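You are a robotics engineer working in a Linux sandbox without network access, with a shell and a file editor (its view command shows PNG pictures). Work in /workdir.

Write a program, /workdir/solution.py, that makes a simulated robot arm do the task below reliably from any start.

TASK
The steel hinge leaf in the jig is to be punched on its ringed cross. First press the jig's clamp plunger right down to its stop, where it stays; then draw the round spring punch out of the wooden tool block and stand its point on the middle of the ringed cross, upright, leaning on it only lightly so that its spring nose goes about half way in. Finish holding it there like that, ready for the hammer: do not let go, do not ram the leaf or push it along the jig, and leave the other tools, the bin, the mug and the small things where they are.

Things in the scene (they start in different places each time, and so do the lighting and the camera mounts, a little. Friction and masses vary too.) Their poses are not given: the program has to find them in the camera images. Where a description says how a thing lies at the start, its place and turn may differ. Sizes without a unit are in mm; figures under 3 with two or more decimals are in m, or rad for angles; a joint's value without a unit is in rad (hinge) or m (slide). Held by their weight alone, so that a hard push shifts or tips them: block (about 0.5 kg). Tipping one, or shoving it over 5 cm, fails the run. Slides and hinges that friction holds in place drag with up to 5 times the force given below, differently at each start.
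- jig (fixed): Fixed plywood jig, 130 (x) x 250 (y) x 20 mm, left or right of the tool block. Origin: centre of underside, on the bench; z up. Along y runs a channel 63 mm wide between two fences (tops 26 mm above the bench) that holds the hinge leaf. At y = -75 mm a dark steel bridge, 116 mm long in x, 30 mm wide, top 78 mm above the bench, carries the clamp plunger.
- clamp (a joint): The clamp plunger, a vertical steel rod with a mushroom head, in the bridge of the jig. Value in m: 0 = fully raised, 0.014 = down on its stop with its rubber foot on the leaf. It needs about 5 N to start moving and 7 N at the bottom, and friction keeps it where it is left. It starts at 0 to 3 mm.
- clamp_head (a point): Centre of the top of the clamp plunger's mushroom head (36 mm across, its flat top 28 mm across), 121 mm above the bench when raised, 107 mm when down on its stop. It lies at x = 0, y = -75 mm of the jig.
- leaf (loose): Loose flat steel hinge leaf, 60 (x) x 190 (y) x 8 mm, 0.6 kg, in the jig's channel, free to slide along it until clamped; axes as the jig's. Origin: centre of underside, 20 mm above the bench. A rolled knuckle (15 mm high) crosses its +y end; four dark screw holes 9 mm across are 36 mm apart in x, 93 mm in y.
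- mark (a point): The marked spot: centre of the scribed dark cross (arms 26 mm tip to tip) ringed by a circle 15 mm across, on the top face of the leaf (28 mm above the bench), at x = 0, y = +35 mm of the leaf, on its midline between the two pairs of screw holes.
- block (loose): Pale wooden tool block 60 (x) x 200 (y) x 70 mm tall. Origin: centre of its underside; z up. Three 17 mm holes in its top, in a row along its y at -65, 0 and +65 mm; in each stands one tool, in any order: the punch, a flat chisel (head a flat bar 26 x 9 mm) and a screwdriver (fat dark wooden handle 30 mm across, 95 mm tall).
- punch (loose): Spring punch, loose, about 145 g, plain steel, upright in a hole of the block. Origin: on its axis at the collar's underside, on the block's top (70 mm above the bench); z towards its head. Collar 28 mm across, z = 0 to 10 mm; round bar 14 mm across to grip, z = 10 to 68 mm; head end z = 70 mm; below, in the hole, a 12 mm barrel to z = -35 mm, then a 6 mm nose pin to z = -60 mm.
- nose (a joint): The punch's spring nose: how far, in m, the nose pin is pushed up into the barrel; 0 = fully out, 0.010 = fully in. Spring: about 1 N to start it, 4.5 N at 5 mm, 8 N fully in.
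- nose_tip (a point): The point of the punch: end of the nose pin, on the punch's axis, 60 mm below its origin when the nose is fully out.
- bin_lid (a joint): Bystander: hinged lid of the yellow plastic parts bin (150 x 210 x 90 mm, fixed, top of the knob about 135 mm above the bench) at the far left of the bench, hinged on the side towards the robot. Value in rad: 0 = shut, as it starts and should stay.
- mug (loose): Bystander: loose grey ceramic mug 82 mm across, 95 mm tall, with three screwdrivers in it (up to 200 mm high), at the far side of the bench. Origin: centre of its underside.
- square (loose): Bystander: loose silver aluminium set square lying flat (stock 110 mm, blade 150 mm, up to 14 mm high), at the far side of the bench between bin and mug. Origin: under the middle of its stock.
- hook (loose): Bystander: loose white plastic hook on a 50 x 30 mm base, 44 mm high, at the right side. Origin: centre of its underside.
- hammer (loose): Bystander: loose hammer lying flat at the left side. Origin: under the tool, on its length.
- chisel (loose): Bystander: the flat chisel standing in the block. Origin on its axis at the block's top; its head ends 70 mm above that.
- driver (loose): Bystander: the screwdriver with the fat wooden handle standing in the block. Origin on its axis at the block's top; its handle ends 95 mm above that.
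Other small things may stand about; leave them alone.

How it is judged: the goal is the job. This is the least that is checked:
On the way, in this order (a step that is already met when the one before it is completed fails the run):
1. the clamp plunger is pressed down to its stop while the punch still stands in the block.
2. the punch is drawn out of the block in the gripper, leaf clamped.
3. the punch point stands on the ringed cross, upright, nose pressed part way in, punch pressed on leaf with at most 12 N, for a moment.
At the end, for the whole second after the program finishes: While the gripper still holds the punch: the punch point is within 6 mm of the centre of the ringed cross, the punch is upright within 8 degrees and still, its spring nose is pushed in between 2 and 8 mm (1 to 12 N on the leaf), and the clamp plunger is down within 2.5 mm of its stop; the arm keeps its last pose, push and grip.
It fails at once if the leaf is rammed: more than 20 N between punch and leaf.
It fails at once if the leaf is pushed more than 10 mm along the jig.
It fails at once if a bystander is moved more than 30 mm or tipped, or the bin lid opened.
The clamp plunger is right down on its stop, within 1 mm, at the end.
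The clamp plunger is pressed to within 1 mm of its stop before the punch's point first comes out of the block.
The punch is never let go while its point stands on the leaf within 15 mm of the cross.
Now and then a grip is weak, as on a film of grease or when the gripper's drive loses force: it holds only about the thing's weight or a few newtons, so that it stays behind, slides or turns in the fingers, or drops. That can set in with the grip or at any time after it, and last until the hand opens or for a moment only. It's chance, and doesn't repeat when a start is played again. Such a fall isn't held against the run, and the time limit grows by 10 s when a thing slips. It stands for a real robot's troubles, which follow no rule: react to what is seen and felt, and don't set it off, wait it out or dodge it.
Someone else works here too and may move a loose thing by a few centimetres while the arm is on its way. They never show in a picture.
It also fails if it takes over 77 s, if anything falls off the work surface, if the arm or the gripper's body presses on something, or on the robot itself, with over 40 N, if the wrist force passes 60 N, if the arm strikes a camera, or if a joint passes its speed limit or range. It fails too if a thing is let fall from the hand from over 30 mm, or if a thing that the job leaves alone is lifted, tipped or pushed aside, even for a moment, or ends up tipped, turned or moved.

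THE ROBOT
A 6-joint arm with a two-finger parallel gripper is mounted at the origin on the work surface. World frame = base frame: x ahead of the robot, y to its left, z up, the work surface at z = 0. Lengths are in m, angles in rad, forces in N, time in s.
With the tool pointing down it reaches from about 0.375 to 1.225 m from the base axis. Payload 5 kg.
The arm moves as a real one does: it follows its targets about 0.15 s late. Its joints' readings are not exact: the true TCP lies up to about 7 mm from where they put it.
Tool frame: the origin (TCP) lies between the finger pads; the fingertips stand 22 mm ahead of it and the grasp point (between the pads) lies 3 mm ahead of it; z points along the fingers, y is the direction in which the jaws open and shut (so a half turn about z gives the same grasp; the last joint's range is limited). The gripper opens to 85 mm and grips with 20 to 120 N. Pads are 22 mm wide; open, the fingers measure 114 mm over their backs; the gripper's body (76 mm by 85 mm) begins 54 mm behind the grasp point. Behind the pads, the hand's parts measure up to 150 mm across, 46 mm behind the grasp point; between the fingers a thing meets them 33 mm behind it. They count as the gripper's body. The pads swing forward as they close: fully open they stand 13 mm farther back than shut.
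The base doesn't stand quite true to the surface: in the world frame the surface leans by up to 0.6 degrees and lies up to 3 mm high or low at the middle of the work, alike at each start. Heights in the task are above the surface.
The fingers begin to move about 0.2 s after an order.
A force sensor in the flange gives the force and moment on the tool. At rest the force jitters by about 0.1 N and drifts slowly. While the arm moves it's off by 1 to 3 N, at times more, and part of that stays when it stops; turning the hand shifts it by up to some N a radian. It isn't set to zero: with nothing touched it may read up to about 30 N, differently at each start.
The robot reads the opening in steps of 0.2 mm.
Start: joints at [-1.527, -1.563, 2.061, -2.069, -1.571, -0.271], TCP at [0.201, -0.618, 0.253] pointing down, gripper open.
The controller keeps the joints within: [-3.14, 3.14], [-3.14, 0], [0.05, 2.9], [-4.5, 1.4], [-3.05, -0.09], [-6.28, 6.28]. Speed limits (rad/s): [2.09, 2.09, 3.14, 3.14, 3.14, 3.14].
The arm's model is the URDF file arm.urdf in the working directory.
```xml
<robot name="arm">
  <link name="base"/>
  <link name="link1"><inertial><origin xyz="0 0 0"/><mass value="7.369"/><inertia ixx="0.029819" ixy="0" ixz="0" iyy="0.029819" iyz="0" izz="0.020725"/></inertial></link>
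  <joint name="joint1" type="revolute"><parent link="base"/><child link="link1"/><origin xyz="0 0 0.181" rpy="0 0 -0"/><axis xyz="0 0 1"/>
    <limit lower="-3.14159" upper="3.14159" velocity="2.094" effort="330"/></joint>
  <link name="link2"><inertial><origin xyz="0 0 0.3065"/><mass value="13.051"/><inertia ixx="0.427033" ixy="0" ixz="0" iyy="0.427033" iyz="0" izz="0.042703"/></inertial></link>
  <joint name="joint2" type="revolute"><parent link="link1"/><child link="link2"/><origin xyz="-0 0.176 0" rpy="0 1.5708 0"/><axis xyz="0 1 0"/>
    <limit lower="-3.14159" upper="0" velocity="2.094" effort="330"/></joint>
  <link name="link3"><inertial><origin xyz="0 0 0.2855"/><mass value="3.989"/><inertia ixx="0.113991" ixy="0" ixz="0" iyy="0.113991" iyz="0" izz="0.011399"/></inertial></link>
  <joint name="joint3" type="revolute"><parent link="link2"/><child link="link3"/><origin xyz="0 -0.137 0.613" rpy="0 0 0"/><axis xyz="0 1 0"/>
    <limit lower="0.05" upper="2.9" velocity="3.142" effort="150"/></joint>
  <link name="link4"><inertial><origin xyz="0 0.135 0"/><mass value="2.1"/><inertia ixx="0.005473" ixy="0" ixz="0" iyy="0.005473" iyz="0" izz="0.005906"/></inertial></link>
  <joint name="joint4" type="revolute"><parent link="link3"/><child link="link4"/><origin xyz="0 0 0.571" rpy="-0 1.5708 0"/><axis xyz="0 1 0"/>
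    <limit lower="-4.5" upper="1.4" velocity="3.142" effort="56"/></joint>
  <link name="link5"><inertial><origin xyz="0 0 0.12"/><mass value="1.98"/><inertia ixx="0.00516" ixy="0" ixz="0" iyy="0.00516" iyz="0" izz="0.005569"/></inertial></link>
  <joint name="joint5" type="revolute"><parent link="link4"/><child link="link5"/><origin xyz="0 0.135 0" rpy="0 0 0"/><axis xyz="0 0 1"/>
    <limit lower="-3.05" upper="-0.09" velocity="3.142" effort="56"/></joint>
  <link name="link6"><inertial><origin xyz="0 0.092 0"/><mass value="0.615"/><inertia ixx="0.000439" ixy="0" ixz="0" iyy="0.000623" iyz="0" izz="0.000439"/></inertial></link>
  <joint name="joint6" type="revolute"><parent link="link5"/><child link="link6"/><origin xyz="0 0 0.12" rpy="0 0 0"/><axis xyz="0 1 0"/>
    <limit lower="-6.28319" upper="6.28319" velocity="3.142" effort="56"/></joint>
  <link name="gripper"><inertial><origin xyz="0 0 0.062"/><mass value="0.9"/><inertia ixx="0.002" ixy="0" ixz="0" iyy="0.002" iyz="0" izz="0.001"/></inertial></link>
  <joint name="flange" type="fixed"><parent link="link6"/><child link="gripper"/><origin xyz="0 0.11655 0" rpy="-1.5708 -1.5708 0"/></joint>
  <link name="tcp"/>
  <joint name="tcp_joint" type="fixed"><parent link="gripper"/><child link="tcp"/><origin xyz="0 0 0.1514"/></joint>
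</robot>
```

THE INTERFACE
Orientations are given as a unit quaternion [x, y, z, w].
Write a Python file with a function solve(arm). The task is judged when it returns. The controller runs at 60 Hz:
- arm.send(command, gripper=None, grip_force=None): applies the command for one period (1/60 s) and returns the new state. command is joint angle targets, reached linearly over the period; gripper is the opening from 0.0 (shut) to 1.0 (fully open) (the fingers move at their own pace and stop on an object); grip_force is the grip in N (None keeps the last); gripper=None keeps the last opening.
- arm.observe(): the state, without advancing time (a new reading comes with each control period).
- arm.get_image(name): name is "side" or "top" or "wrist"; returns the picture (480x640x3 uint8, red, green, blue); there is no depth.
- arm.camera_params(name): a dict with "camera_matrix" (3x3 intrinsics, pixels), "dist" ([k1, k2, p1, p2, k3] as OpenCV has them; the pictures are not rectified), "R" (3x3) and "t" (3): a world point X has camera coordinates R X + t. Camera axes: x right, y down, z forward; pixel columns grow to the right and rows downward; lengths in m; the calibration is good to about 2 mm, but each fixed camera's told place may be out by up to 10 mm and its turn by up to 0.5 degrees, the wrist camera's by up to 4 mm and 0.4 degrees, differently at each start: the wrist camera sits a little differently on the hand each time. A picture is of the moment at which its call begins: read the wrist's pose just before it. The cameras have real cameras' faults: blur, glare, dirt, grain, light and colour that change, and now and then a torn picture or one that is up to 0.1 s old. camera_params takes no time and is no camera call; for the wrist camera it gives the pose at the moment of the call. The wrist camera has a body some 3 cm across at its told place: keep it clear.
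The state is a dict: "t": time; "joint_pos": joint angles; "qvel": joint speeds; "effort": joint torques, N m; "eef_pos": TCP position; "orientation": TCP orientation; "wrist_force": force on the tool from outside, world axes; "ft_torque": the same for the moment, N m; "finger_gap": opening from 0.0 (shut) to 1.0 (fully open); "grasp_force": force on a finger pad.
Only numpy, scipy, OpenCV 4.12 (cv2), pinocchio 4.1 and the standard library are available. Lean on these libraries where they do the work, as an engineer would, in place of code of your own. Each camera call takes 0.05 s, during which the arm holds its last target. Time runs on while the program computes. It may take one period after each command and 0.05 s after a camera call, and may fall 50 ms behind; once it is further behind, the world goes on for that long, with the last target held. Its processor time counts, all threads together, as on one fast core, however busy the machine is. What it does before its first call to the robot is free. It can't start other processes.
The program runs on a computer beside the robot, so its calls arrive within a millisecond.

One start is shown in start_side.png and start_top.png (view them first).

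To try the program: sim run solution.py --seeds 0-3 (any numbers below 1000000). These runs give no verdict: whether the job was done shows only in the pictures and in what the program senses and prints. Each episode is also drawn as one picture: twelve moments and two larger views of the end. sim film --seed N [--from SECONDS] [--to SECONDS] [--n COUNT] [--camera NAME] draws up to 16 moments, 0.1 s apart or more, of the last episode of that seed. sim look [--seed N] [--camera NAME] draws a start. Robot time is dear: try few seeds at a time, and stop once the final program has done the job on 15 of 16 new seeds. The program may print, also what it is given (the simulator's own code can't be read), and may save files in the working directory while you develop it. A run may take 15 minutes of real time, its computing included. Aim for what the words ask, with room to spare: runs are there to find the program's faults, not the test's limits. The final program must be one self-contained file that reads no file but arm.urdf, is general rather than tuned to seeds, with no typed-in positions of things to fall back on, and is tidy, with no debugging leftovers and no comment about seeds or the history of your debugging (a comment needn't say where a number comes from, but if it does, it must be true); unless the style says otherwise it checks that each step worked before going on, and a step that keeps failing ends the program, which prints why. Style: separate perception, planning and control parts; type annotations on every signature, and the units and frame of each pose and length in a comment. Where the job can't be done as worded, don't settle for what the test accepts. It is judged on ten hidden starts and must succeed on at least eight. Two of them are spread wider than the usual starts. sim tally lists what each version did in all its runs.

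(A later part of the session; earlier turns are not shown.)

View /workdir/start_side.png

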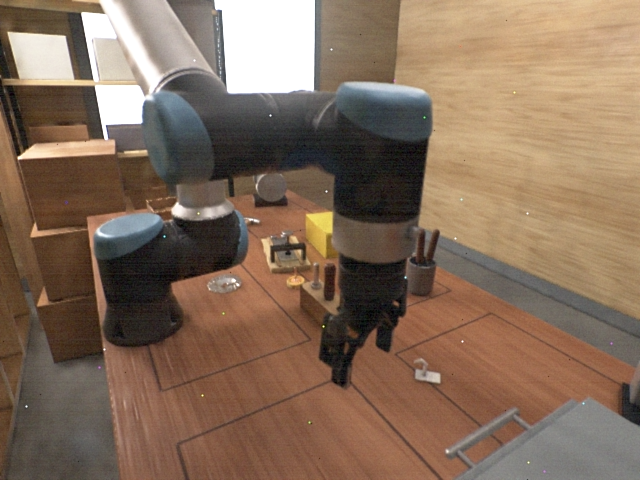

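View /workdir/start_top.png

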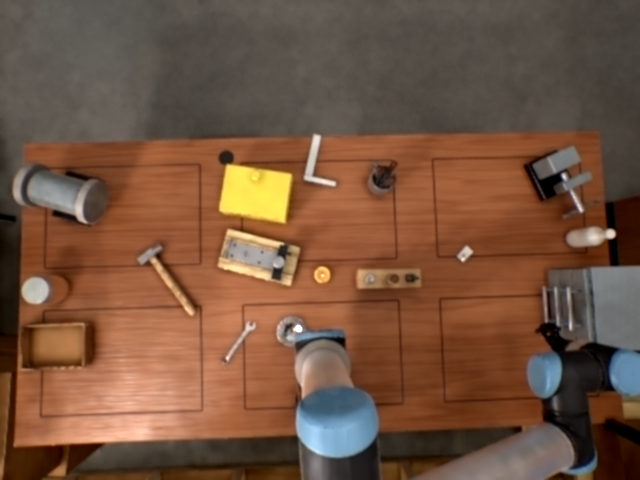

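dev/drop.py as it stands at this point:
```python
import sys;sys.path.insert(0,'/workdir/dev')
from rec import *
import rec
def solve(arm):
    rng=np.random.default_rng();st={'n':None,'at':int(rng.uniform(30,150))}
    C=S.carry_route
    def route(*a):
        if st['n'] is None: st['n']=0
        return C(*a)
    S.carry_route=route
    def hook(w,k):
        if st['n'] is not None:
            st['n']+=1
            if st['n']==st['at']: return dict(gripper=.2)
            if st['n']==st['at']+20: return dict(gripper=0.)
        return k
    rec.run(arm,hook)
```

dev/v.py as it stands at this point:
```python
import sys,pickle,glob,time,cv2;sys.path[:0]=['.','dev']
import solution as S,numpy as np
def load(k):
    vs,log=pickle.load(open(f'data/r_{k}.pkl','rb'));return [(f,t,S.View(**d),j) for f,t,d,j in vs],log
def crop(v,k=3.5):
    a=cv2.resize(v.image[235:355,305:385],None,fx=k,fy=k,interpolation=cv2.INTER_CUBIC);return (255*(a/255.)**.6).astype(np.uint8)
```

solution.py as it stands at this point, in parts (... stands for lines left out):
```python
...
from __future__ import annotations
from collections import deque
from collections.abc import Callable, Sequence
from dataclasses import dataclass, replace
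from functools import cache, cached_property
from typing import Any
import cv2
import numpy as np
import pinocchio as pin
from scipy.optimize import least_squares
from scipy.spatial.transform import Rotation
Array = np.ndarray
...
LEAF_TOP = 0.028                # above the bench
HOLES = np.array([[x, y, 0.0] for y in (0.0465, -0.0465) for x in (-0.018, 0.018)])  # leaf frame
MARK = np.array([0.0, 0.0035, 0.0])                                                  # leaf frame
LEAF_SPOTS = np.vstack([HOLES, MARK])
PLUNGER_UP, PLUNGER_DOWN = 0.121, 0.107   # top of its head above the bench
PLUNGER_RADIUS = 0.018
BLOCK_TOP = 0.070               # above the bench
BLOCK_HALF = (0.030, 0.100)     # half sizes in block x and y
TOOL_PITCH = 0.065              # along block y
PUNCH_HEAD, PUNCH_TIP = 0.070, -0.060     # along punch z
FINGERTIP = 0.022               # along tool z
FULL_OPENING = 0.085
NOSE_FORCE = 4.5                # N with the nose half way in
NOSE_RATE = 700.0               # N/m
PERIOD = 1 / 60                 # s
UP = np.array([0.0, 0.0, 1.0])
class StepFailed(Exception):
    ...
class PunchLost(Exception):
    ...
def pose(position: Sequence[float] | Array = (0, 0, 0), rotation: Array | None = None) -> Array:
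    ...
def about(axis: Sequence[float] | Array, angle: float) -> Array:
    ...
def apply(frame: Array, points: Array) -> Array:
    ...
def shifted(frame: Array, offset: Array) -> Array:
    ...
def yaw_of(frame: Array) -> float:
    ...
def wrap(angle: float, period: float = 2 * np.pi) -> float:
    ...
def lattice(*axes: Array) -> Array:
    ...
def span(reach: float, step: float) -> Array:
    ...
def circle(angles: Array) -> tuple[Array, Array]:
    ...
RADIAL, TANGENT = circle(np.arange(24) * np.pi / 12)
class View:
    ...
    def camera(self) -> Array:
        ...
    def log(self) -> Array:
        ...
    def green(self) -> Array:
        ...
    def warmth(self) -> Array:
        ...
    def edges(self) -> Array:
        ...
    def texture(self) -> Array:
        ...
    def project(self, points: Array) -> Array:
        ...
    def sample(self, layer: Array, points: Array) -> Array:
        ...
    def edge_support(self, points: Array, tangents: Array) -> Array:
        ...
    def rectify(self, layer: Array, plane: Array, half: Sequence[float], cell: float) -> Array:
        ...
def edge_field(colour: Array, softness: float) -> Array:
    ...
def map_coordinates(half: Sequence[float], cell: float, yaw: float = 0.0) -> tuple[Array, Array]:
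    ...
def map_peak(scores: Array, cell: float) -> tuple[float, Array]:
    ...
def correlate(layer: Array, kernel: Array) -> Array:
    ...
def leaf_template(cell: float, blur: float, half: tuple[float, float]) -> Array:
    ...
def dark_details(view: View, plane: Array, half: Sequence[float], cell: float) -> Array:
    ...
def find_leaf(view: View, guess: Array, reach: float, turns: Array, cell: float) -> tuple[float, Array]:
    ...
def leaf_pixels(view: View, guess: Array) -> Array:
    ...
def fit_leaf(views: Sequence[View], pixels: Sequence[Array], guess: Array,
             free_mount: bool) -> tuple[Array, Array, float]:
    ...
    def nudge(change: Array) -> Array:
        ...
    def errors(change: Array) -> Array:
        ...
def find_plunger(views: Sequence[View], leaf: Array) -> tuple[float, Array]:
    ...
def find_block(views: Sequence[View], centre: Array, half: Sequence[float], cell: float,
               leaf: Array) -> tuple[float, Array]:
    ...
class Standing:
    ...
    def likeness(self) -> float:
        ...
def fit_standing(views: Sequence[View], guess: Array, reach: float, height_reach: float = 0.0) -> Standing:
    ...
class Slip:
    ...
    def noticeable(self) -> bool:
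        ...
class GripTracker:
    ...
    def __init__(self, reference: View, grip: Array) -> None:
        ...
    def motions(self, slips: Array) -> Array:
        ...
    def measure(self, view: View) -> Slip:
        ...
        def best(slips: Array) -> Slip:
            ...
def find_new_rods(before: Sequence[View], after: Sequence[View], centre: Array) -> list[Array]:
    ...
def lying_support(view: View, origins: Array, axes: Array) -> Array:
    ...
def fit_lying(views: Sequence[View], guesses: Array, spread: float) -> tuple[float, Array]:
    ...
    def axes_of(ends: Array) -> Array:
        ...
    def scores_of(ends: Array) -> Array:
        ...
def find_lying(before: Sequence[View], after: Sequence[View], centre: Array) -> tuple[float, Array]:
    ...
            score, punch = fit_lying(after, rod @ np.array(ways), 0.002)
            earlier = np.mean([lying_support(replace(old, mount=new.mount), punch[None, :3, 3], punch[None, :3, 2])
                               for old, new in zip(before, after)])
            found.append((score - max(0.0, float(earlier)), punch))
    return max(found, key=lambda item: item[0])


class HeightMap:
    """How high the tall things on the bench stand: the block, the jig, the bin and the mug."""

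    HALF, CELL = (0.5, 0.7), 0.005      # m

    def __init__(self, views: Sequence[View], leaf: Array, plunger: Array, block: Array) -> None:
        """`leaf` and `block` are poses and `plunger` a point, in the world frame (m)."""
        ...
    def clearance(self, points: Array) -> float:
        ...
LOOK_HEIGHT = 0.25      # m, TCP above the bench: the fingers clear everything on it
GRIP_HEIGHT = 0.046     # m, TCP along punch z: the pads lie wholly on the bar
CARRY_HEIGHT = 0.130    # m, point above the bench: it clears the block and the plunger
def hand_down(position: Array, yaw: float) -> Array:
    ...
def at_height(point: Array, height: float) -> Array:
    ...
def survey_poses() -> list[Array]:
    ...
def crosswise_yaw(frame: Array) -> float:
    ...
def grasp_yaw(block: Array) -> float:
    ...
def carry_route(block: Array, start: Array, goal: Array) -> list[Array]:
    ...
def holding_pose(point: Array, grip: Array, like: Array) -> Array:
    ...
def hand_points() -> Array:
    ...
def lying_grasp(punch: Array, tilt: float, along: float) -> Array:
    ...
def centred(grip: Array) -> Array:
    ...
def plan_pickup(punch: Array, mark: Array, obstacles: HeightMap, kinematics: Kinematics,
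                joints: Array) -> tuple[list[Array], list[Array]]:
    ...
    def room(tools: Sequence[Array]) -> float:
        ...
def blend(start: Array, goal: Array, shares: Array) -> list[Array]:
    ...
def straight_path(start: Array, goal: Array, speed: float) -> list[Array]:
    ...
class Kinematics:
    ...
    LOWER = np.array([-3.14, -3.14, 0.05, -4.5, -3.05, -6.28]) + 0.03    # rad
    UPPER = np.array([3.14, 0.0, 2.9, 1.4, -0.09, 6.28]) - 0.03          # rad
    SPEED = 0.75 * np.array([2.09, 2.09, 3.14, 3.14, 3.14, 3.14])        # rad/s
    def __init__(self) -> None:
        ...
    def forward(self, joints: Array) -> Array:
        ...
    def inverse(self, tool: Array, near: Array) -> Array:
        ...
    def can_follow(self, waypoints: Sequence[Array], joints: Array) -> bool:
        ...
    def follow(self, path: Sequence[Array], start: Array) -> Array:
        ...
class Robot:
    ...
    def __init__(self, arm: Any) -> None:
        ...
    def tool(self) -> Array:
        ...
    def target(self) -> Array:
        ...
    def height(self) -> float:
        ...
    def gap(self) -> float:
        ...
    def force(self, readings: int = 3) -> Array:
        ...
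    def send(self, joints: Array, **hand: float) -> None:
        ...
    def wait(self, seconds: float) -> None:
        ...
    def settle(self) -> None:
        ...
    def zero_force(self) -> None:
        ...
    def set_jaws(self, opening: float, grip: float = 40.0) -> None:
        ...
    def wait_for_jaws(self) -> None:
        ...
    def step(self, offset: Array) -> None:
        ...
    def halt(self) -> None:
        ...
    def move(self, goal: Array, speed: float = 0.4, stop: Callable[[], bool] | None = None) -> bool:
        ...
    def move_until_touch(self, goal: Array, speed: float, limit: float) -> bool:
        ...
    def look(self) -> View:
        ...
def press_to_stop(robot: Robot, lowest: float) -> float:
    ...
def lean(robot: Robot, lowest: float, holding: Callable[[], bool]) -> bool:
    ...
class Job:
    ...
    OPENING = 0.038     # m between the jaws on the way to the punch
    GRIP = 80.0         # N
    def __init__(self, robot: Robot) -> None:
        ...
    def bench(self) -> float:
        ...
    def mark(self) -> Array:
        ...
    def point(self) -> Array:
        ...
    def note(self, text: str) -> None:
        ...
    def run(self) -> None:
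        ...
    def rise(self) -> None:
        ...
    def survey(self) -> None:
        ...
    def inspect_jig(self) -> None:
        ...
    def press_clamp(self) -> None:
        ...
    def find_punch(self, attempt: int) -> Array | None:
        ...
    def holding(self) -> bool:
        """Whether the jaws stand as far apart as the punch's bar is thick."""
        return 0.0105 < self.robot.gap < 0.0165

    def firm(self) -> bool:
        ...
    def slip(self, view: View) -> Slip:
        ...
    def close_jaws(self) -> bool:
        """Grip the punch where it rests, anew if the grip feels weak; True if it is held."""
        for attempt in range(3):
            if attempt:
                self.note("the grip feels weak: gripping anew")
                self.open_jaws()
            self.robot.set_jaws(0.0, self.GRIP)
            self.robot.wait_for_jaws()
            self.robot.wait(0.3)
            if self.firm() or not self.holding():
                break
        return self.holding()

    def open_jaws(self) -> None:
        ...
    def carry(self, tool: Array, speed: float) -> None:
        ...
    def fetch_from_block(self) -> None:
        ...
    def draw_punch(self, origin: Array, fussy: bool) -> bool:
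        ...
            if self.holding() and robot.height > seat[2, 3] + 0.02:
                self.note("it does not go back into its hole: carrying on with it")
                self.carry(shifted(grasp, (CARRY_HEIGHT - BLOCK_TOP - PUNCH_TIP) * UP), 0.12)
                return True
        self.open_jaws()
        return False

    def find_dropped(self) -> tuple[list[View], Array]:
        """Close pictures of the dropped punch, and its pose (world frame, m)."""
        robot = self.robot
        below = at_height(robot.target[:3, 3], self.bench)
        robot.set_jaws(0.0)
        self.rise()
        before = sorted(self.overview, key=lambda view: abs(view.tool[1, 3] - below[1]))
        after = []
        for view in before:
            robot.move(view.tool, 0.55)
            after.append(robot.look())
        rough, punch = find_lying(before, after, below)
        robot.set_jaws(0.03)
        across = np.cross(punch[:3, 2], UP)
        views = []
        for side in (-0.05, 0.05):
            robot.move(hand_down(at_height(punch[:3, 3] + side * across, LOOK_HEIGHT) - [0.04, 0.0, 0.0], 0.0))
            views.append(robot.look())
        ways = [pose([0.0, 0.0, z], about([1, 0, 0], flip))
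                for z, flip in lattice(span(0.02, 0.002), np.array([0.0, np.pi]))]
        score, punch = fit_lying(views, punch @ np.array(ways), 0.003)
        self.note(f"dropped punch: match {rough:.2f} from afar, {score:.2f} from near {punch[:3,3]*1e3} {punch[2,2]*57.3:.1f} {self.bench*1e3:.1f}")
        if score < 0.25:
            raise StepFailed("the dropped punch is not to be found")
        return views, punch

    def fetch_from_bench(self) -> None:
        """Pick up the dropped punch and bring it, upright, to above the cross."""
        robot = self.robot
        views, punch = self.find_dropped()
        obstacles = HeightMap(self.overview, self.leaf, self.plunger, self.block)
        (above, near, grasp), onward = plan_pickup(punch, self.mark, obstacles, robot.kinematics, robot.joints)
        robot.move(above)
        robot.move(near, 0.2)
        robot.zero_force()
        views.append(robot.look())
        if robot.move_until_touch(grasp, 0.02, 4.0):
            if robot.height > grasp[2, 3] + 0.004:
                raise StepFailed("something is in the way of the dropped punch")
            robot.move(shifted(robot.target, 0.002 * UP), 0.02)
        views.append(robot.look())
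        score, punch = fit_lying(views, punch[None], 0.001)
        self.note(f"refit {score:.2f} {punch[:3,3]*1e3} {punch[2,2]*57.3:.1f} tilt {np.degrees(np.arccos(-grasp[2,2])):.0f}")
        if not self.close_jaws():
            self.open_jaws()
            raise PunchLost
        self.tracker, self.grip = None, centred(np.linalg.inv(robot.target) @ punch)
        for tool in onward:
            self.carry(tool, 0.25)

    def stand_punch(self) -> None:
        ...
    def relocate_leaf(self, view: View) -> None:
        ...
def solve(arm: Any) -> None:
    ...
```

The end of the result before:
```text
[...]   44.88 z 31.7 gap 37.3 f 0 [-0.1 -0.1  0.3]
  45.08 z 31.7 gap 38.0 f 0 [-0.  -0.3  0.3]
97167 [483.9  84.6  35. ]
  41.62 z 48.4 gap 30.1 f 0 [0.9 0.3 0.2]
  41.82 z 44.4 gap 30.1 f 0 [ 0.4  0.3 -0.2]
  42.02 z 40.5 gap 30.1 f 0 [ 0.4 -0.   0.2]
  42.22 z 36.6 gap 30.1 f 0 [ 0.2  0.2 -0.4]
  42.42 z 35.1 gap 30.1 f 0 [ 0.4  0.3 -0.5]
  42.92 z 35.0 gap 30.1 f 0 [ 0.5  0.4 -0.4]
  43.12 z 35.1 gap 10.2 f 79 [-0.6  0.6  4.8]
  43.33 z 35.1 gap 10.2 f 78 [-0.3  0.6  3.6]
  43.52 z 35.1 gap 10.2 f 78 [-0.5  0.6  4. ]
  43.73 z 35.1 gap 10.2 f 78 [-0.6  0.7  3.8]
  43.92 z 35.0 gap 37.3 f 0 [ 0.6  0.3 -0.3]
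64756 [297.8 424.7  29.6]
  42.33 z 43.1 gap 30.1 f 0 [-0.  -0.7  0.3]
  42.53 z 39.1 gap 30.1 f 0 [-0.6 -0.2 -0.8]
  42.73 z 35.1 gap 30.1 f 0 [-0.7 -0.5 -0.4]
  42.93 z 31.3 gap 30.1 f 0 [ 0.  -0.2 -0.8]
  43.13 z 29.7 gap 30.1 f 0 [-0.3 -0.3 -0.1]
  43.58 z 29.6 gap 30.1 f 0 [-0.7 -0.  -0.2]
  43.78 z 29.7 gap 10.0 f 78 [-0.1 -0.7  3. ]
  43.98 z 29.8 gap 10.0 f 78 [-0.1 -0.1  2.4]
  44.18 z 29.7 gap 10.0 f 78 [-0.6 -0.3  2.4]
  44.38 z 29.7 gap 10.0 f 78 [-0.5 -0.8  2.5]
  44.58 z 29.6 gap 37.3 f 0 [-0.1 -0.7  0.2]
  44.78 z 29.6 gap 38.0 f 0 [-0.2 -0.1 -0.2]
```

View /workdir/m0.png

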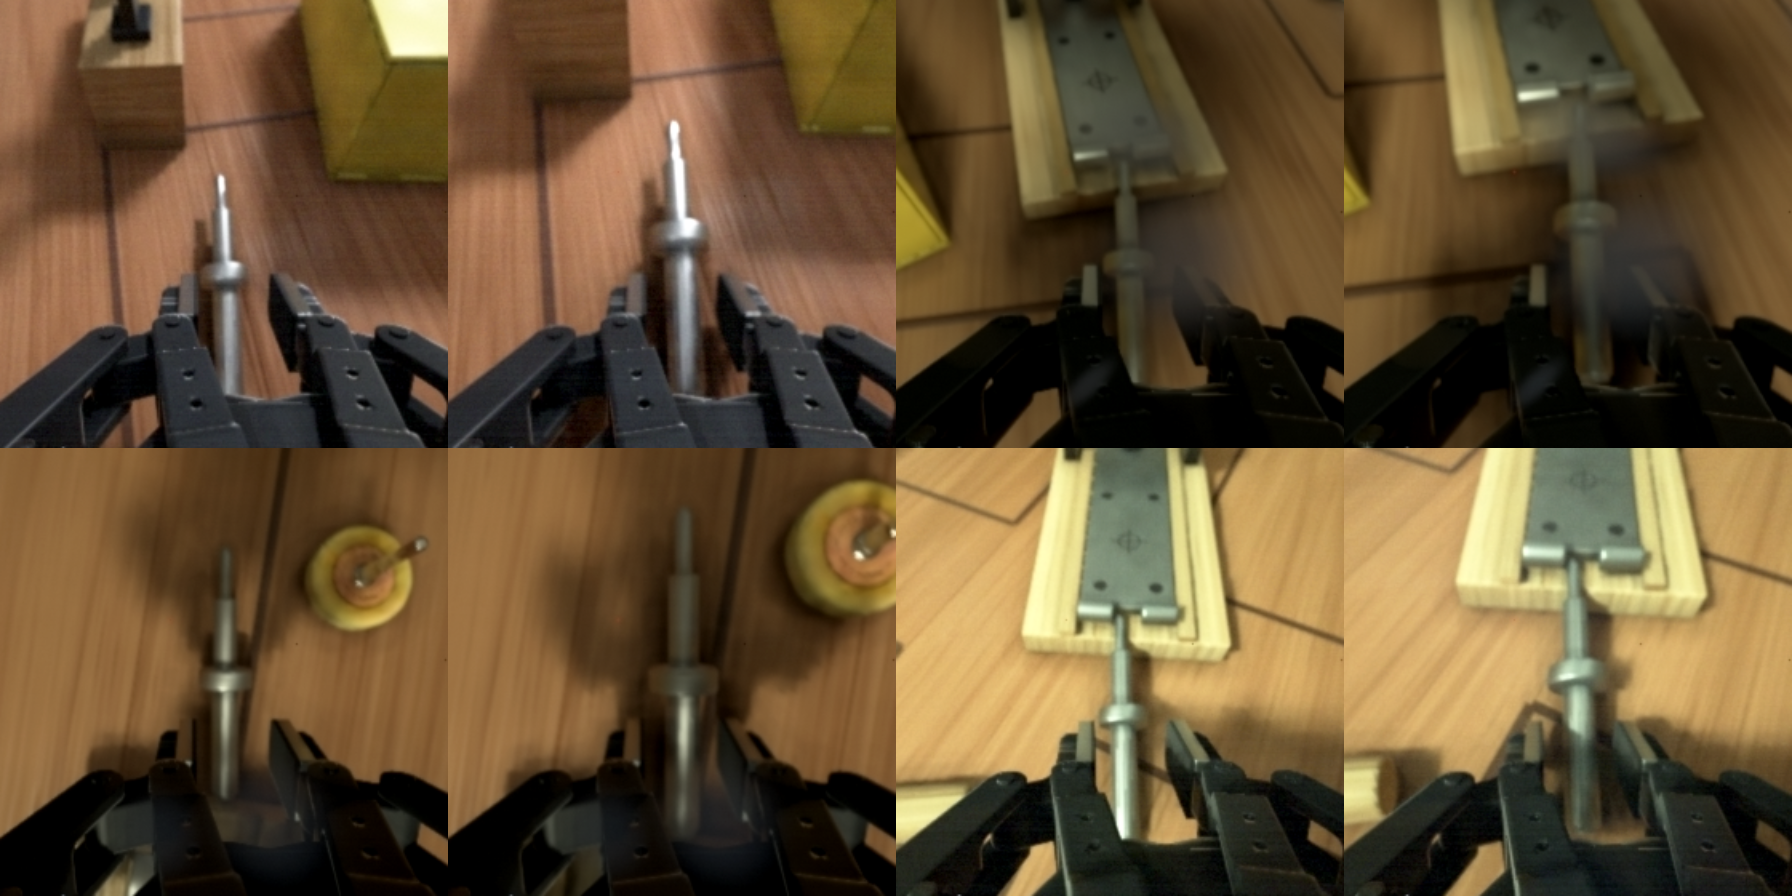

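```bash
cd /workdir; python - <<'E'
s=open('solution.py').read()
s=s.replace('''        """Whether the jaws stand as far apart as the punch's bar is thick."""
        return 0.0105 < self.robot.gap < 0.0165''','''        """Whether the jaws stand apart as on the punch's bar; the fingers flex by a few mm."""
        return 0.007 < self.robot.gap < 0.017''')
s=s.replace("for side in (-0.05, 0.05):\n            robot.move(hand_down(at_height(punch[:3, 3] + side * across, LOOK_HEIGHT) - [0.04, 0.0, 0.0], 0.0))",
"for side in (-0.1, 0.1):\n            robot.move(hand_down(at_height(punch[:3, 3] + side * across, LOOK_HEIGHT) - [0.08, 0.0, 0.0], 0.0))")
s=s.replace("        views.append(robot.look())\n        if robot.move_until_touch(grasp, 0.02","        if robot.move_until_touch(grasp, 0.02")
i=s.index("        views.append(robot.look())\n        score, punch = fit_lying(views, punch[None]");j=s.index("        if not self.close_jaws():\n            self.open_jaws()")
s=s[:i]+"        robot.settle()\n"+s[j:]
s=s.replace("views, punch = self.find_dropped()","punch = self.find_dropped()").replace("        return views, punch","        return at_rest(punch, self.bench)")
s=s.replace('''    def find_dropped(self) -> tuple[list[View], Array]:
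        """Close pictures of the dropped punch, and its pose (world frame, m)."""''','''    def find_dropped(self) -> Array:
        """Pose (world frame, m) of the dropped punch."""''')
s=s.replace('''class HeightMap:''','''def at_rest(punch: Array, bench: float) -> Array:
    """A measured pose (world frame, m), made exact if it is that of a punch flat on the bench.

    There it rests on its collar and head. `bench` is the bench's world z (m).
    """
    height, slope = bench + 0.015, np.radians(-7)
    if abs(punch[2, 3] - height) > 0.005 or abs(np.arcsin(punch[2, 2]) - slope) > np.radians(5):
        return punch
    level = punch[:2, 2] / np.linalg.norm(punch[:2, 2])
    rotation, _ = Rotation.align_vectors([np.r_[np.cos(slope) * level, np.sin(slope)]], [UP])
    return pose([*punch[:2, 3], height], rotation.as_matrix())


class HeightMap:''')
s=s.replace('''            if self.firm() or not self.holding():''','''            if self.firm() or not self.holding():''')
open('solution.py','w').write(s)
E
sim run dev/drop.py --seeds 30-35 | grep -vE "survey|jig:|printed|drawn|block match|clamp|around" | cut -c1-200
```

```text
seed 30: ran (36.38 s, 1.45 s of it while the program computed)
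  peaks (forces smoothed over 0.04 s; joint_speed as a share of its limit): {'wrist_N': 19.04, 'joint_speed': 0.65}
    key 96615
     27.3 s  the punch has dropped
     34.9 s  dropped punch: match 0.67 from afar, 0.75 from near [560.9 245.   22.6] -6.5 6.8
     34.9 s  stopped: the dropped punch lies where the hand cannot get at it
seed 31: stopped at 49.10 s: the arm or the gripper's body pressed on something with over 40 N (arm wrist1 on table_c0) (49.1 s, 1.62 s of it while the program computed)
  peaks (forces smoothed over 0.04 s; joint_speed as a share of its limit): {'wrist_N': 19.06, 'joint_speed': 0.58}
    key 71479
     27.4 s  the punch has dropped
     34.6 s  dropped punch: match 0.73 from afar, 0.79 from near [588.   20.   21.1] -4.6 4.9
     47.0 s  cross: 4
     47.0 s  cross: 0.18 [-1.9 -0.4 -0.9]
seed 32: ran (54.83 s, 1.57 s of it while the program computed)
  peaks (forces smoothed over 0.04 s; joint_speed as a share of its limit): {'wrist_N': 19.25, 'joint_speed': 0.56}
    key 97167
     27.9 s  the punch has dropped
     35.3 s  dropped punch: match 0.72 from afar, 0.77 from near [ 523.6 -102.9   18.4] -6.6 4.6
     47.5 s  cross: 5
     47.5 s  cross: 0.07 [-0.6  0.1 -0.1]
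     53.5 s  leaning with 4.4 N, 4.9 mm below the expected touch
     53.5 s  done
seed 33: ran (45.96 s, 1.77 s of it while the program computed)
  peaks (forces smoothed over 0.04 s; joint_speed as a share of its limit): {'wrist_N': 20.79, 'joint_speed': 0.56}
    key 47784
     29.3 s  the punch has slid -7 mm and turned 1 deg
     29.3 s  cross: 3
     29.3 s  cross: 0.13 [0.7 0.5 0.1]
     29.4 s  the punch has dropped
     38.0 s  dropped punch: match 0.71 from afar, 0.78 from near [434.7 423.1  20.3] -4.9 4.6
     44.7 s  stopped: something is in the way of the dropped punch
seed 34: ran (38.63 s, 1.6 s of it while the program computed)
  peaks (forces smoothed over 0.04 s; joint_speed as a share of its limit): {'wrist_N': 17.29, 'joint_speed': 0.72}
    key 45514
     29.0 s  the punch has dropped
     37.2 s  dropped punch: match 0.61 from afar, 0.54 from near [ 565.8 -252.5   42.4] 1.2 7.7
     37.2 s  stopped: the dropped punch lies where the hand cannot get at it
seed 35: ran (55.27 s, 1.38 s of it while the program computed)
  peaks (forces smoothed over 0.04 s; joint_speed as a share of its limit): {'wrist_N': 20.34, 'joint_speed': 0.65}
    key 64756
     28.5 s  the punch has dropped
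     36.5 s  dropped punch: match 0.63 from afar, 0.72 from near [320.1 384.2  18.1] -7.7 4.2
     48.1 s  cross: 5
     48.1 s  cross: 0.08 [ 1.   0.2 -0.6]
     53.9 s  leaning with 4.4 N, 2.9 mm below the expected touch
     53.9 s  done
6 run
```

```bash
cd /workdir; ls -t pics | head -6; python -c "
import sys;sys.path.insert(0,'dev')
from v import *
r=[]
for k in('96615','47784','45514'):
    vs,log=load(k);d=[x for x in vs if x[0]=='find_dropped'];r.append(np.hstack([x[2].image[:320] for x in d[-2:]]))
    print(log[-1]['eef_pos'],log[-8]['wrist_force']-log[-80]['wrist_force'],log[-1]['orientation'])
for k in('97167','64756'):
    vs,log=load(k);r.append(np.hstack([x[2].image[:320] for x in vs[-2:]]))
cv2.imwrite('m0.png',np.vstack(r)[...,::-1])
"; cp $(ls -t pics/film_*_31.png | head -1) m1.png
```

View /workdir/m0.png

View /workdir/m1.png

```text
film_50_35.png
film_50_34.png
film_50_33.png
film_50_32.png
film_50_31.png
film_50_30.png
[0.38267648 0.25431608 0.25003684] [ 0.2555603  -0.89407276  0.9617928 ] [ 9.99999998e-01  1.81411989e-05  5.66094332e-05 -1.11975058e-05]
[0.48063661 0.43601941 0.03829815] [0.27517778 0.12450372 1.12669744] [-0.12583843  0.91533289 -0.05204597 -0.37897441]
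[ 0.48501856 -0.1538708   0.25000309] [-0.45464709 -0.43093804 -0.12667774] [ 9.99999998e-01  5.90006087e-05  9.94952130e-08 -4.75951273e-06]
```

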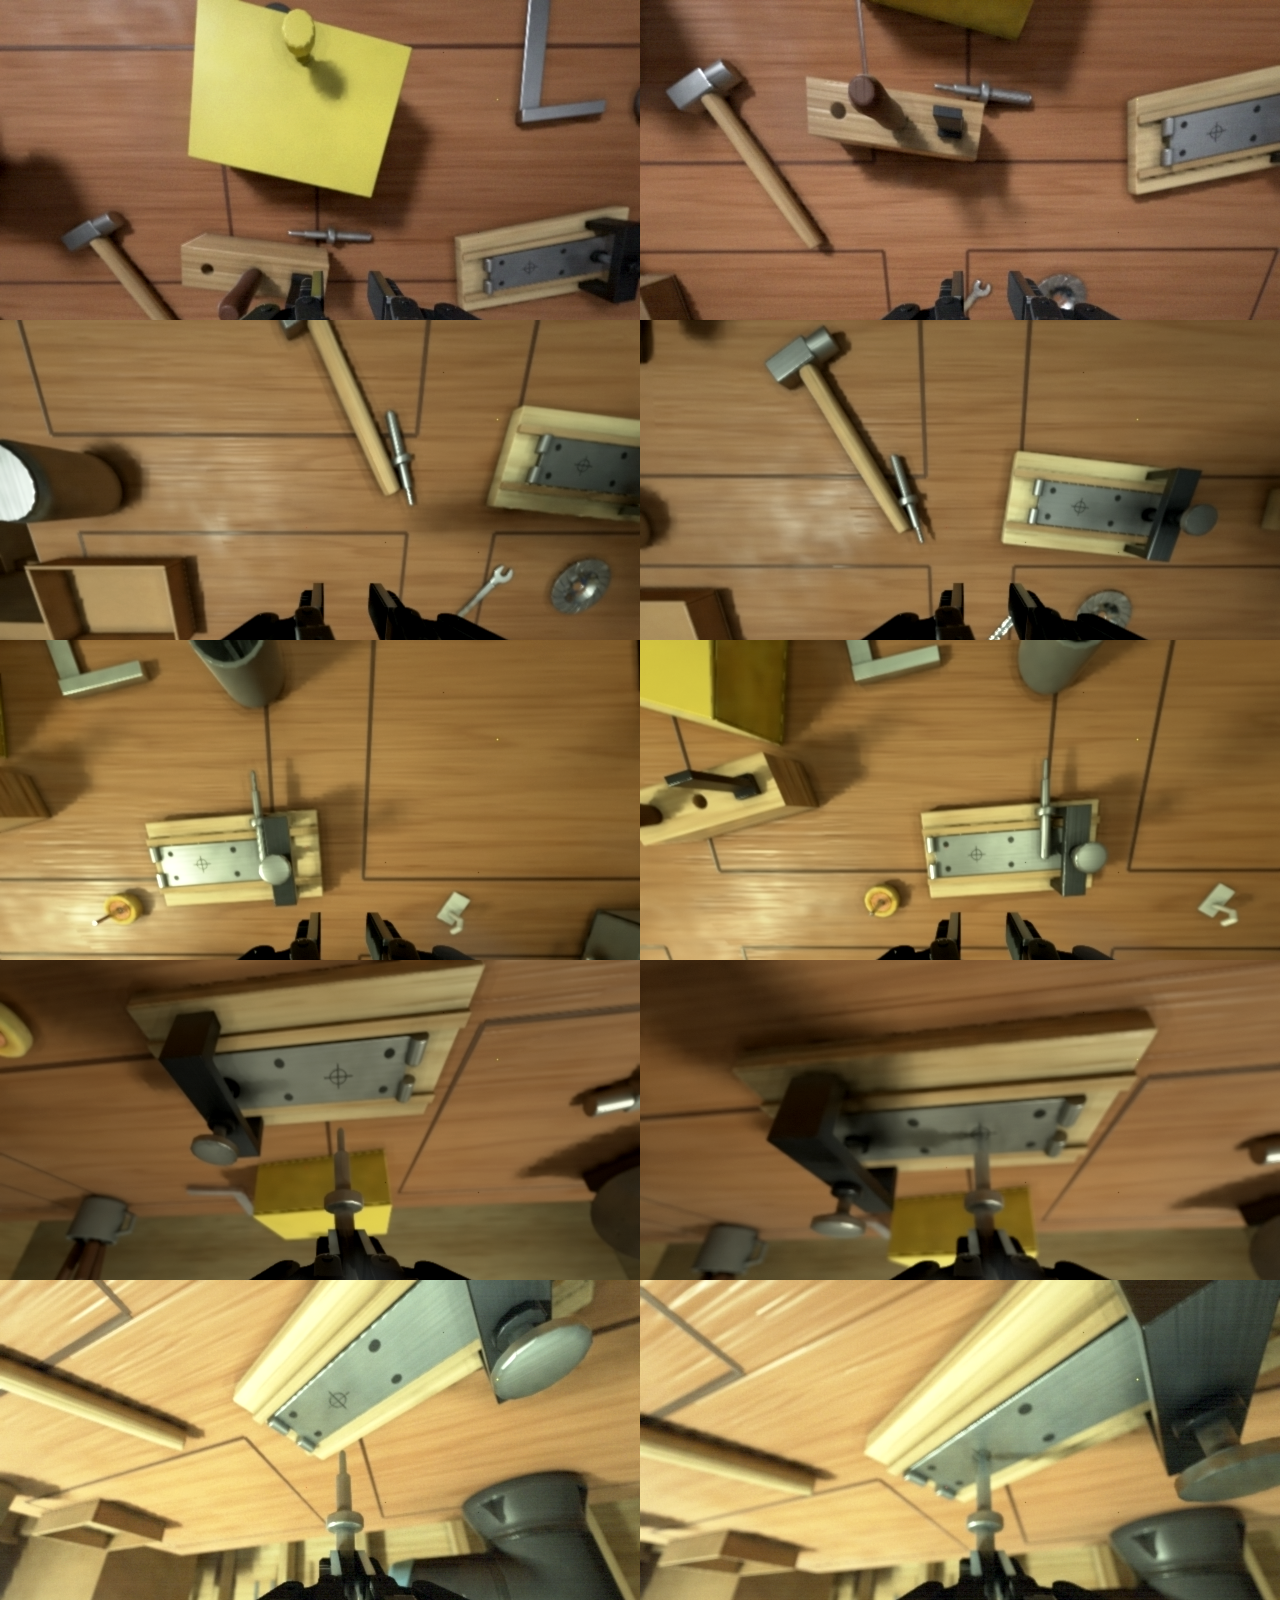

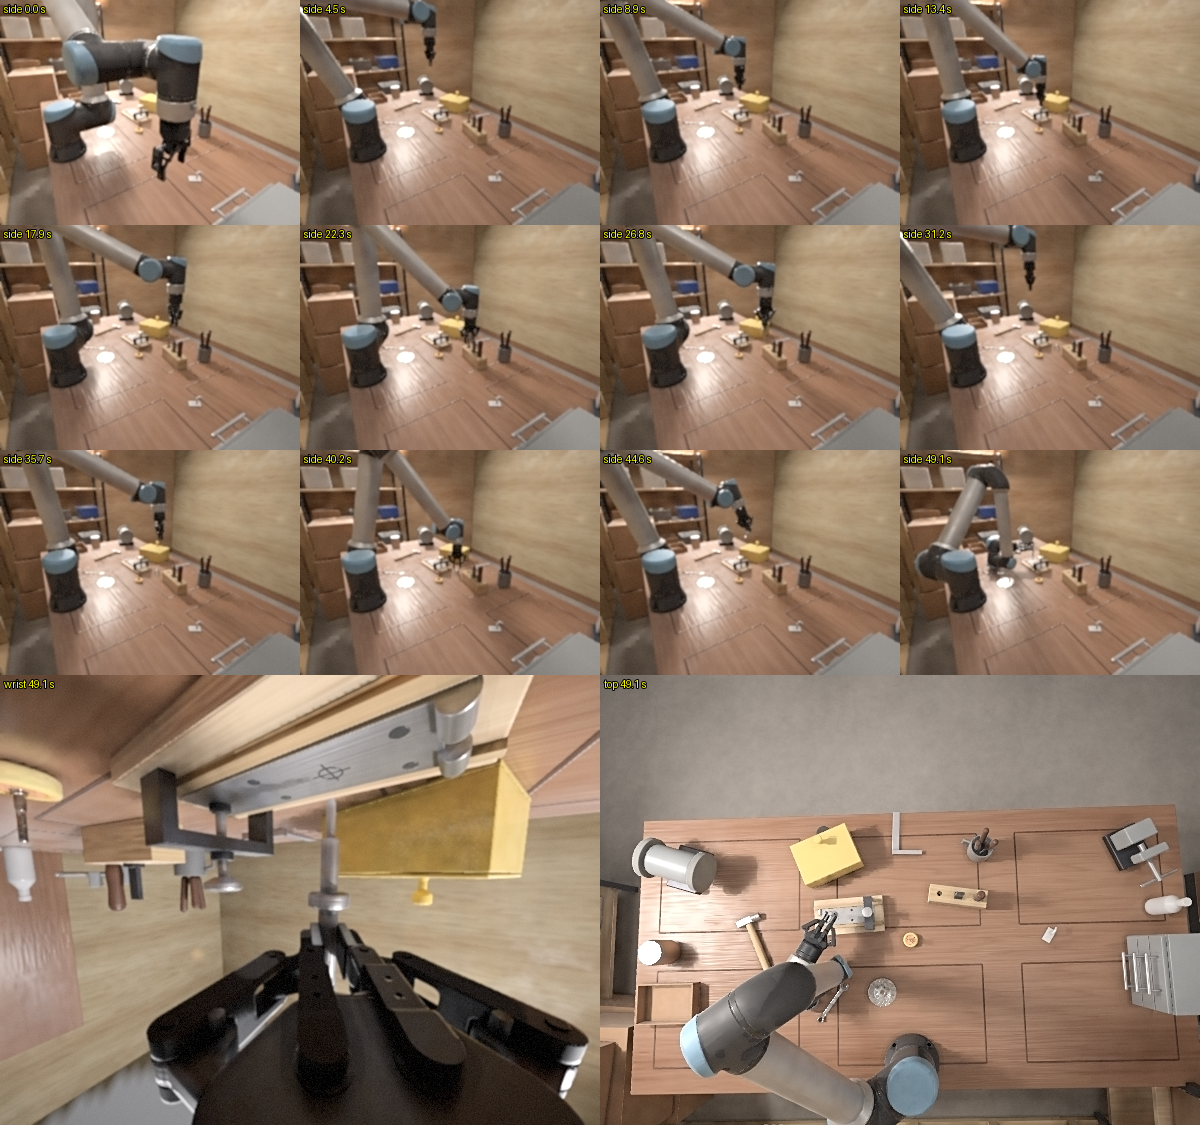

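```bash
cd /workdir; cat > dev/t10.py <<'E'
import sys;sys.path.insert(0,'dev')
from v import *
np.set_printoptions(precision=0,suppress=True)
for f in sorted(glob.glob('data/r_*')):
    k=f[7:12];vs,log=load(k);A=[vs[0][2],vs[1][2]];j0=vs[2][3];j=vs[-1][3]
    c=np.array([.55,0,.07]);s,B=S.find_block(A,c,(.3,.52),.003,j0['leaf'])
    orig=S.map_peak
    def mp(sc,cell):
        sc=sc.copy();cv2.circle(sc,(int(sc.shape[1]//2+(B[0,3]-c[0])/cell),int(sc.shape[0]//2+B[1,3]/cell)),35,0,-1);return orig(sc,cell)
    S.map_peak=mp;s2,B2=S.find_block(A,c,(.3,.52),.003,j0['leaf']);S.map_peak=orig
    print(k,'%.2f %.2f'%(s,s2),B2[:2,3]*1e3,'block',j['block'][:2,3]*1e3,round(np.degrees(S.crosswise_yaw(B))),'moved',(j['block']-B)[:2,3]*1e3,'leaf',j['leaf'][:2,3]*1e3,round(np.degrees(S.yaw_of(j['leaf']))),(j['leaf']-j0['leaf'])[:2,3]*1e3)
E
python dev/t10.py; for s in $(seq 100 123); do sim look --seed $s --camera top; done | awk '{print $2}' > looks.txt;  python -c "
import cv2,numpy as np
ims=[cv2.imread(f.strip()) for f in open('looks.txt')]
c=[cv2.resize(i[115:365,150:510],None,fx=1.25,fy=1.25,interpolation=cv2.INTER_CUBIC) for i in ims]
cv2.imwrite('m.png',np.vstack([np.hstack(c[i:i+4]) for i in range(0,24,4)]))"
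```

View /workdir/m.png

```text
05350 1.05 0.61 [454. 446.] block [501.  97.] -15 moved [ 2. -5.] leaf [ 345. -246.] -32 [ 2. -2.]
09853 0.74 0.51 [384. 108.] block [ 507. -316.] 9 moved [-0.  4.] leaf [468. 140.] 16 [2. 1.]
21504 0.78 0.47 [742. -61.] block [ 442. -201.] -9 moved [3. 5.] leaf [591. 187.] -27 [1. 0.]
23678 1.00 0.64 [250. -63.] block [437. 154.] 6 moved [-1.  1.] leaf [ 530. -240.] -2 [-3.  2.]
30315 0.92 0.56 [330. 106.] block [ 623. -128.] 0 moved [-6. -5.] leaf [526. 317.] 17 [-1. -4.]
35591 0.93 0.72 [510.  99.] block [ 647. -220.] -3 moved [-7. -0.] leaf [595. 119.] -1 [-2. -1.]
36146 0.78 0.60 [406. 418.] block [ 338. -254.] 3 moved [-0.  2.] leaf [469. 121.] -16 [2. 0.]
45514 1.04 0.56 [461. 500.] block [578. 180.] 15 moved [ 4. -1.] leaf [ 503. -164.] 4 [3. 0.]
47784 0.97 0.61 [751. -33.] block [ 433. -229.] 6 moved [-5. -0.] leaf [431. 174.] -7 [-3.  0.]
53781 0.85 0.50 [760. 110.] block [609. 135.] -15 moved [ 5. -4.] leaf [ 555. -170.] -18 [ 1. -1.]
55582 0.89 0.59 [387.  58.] block [ 591. -230.] -15 moved [-5.  2.] leaf [484. 159.] -4 [-2.  1.]
55940 0.65 0.53 [635. 218.] block [ 378. -262.] -6 moved [1. 6.] leaf [534.  83.] -29 [2. 1.]
62325 0.95 0.63 [453. 422.] block [495. 149.] -15 moved [0. 2.] leaf [ 519. -269.] -16 [-3.  3.]
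62360 0.93 0.53 [ 678. -277.] block [ 616. -182.] 33 moved [-3.  0.] leaf [463. 307.] 25 [2. 1.]
64756 0.89 0.59 [252. -99.] block [ 445. -126.] 21 moved [ 0. -2.] leaf [370. 263.] 23 [5. 1.]
65730 1.00 0.57 [250. -75.] block [555. 126.] -30 moved [ 3. -4.] leaf [ 463. -156.] -41 [ 2. -4.]
65821 0.96 0.55 [403. 312.] block [421. 197.] 6 moved [5. 1.] leaf [ 545. -177.] 2 [1. 1.]
71479 0.97 0.63 [651. 230.] block [ 573. -179.] -9 moved [-4.  6.] leaf [518. 247.] 3 [-1.  4.]
73149 1.07 0.60 [ 426. -246.] block [ 437. -136.] -12 moved [0. 1.] leaf [428. 310.] 5 [ 3. -1.]
74076 0.84 0.59 [250. -90.] block [ 411. -178.] -18 moved [-3.  7.] leaf [488. 291.] -12 [0. 4.]
76253 1.00 0.54 [ 729. -399.] block [ 466. -154.] -12 moved [-0. -1.] leaf [580. 256.] -33 [-1. -3.]
84948 0.97 0.62 [706. 282.] block [ 533. -136.] -30 moved [-2.  5.] leaf [538. 306.] -21 [-0.  1.]
91402 0.97 0.63 [510. 415.] block [521. 307.] 3 moved [ 6. -2.] leaf [583. -88.] 24 [ 4. -3.]
92138 0.90 0.64 [ 783. -155.] block [529. 160.] -24 moved [2. 0.] leaf [ 516. -186.] -27 [-0. -1.]
96615 0.94 0.60 [508. 145.] block [518. 346.] -9 moved [ 1. -2.] leaf [508. -80.] 12 [ 2. -2.]
97167 1.01 0.59 [774. 174.] block [ 484. -199.] 15 moved [-1. -0.] leaf [490. 271.] 0 [-0. -2.]
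98587 0.81 0.46 [453.  87.] block [392. 243.] 42 moved [-1.  3.] leaf [611. -13.] 5 [-3. -3.]
```

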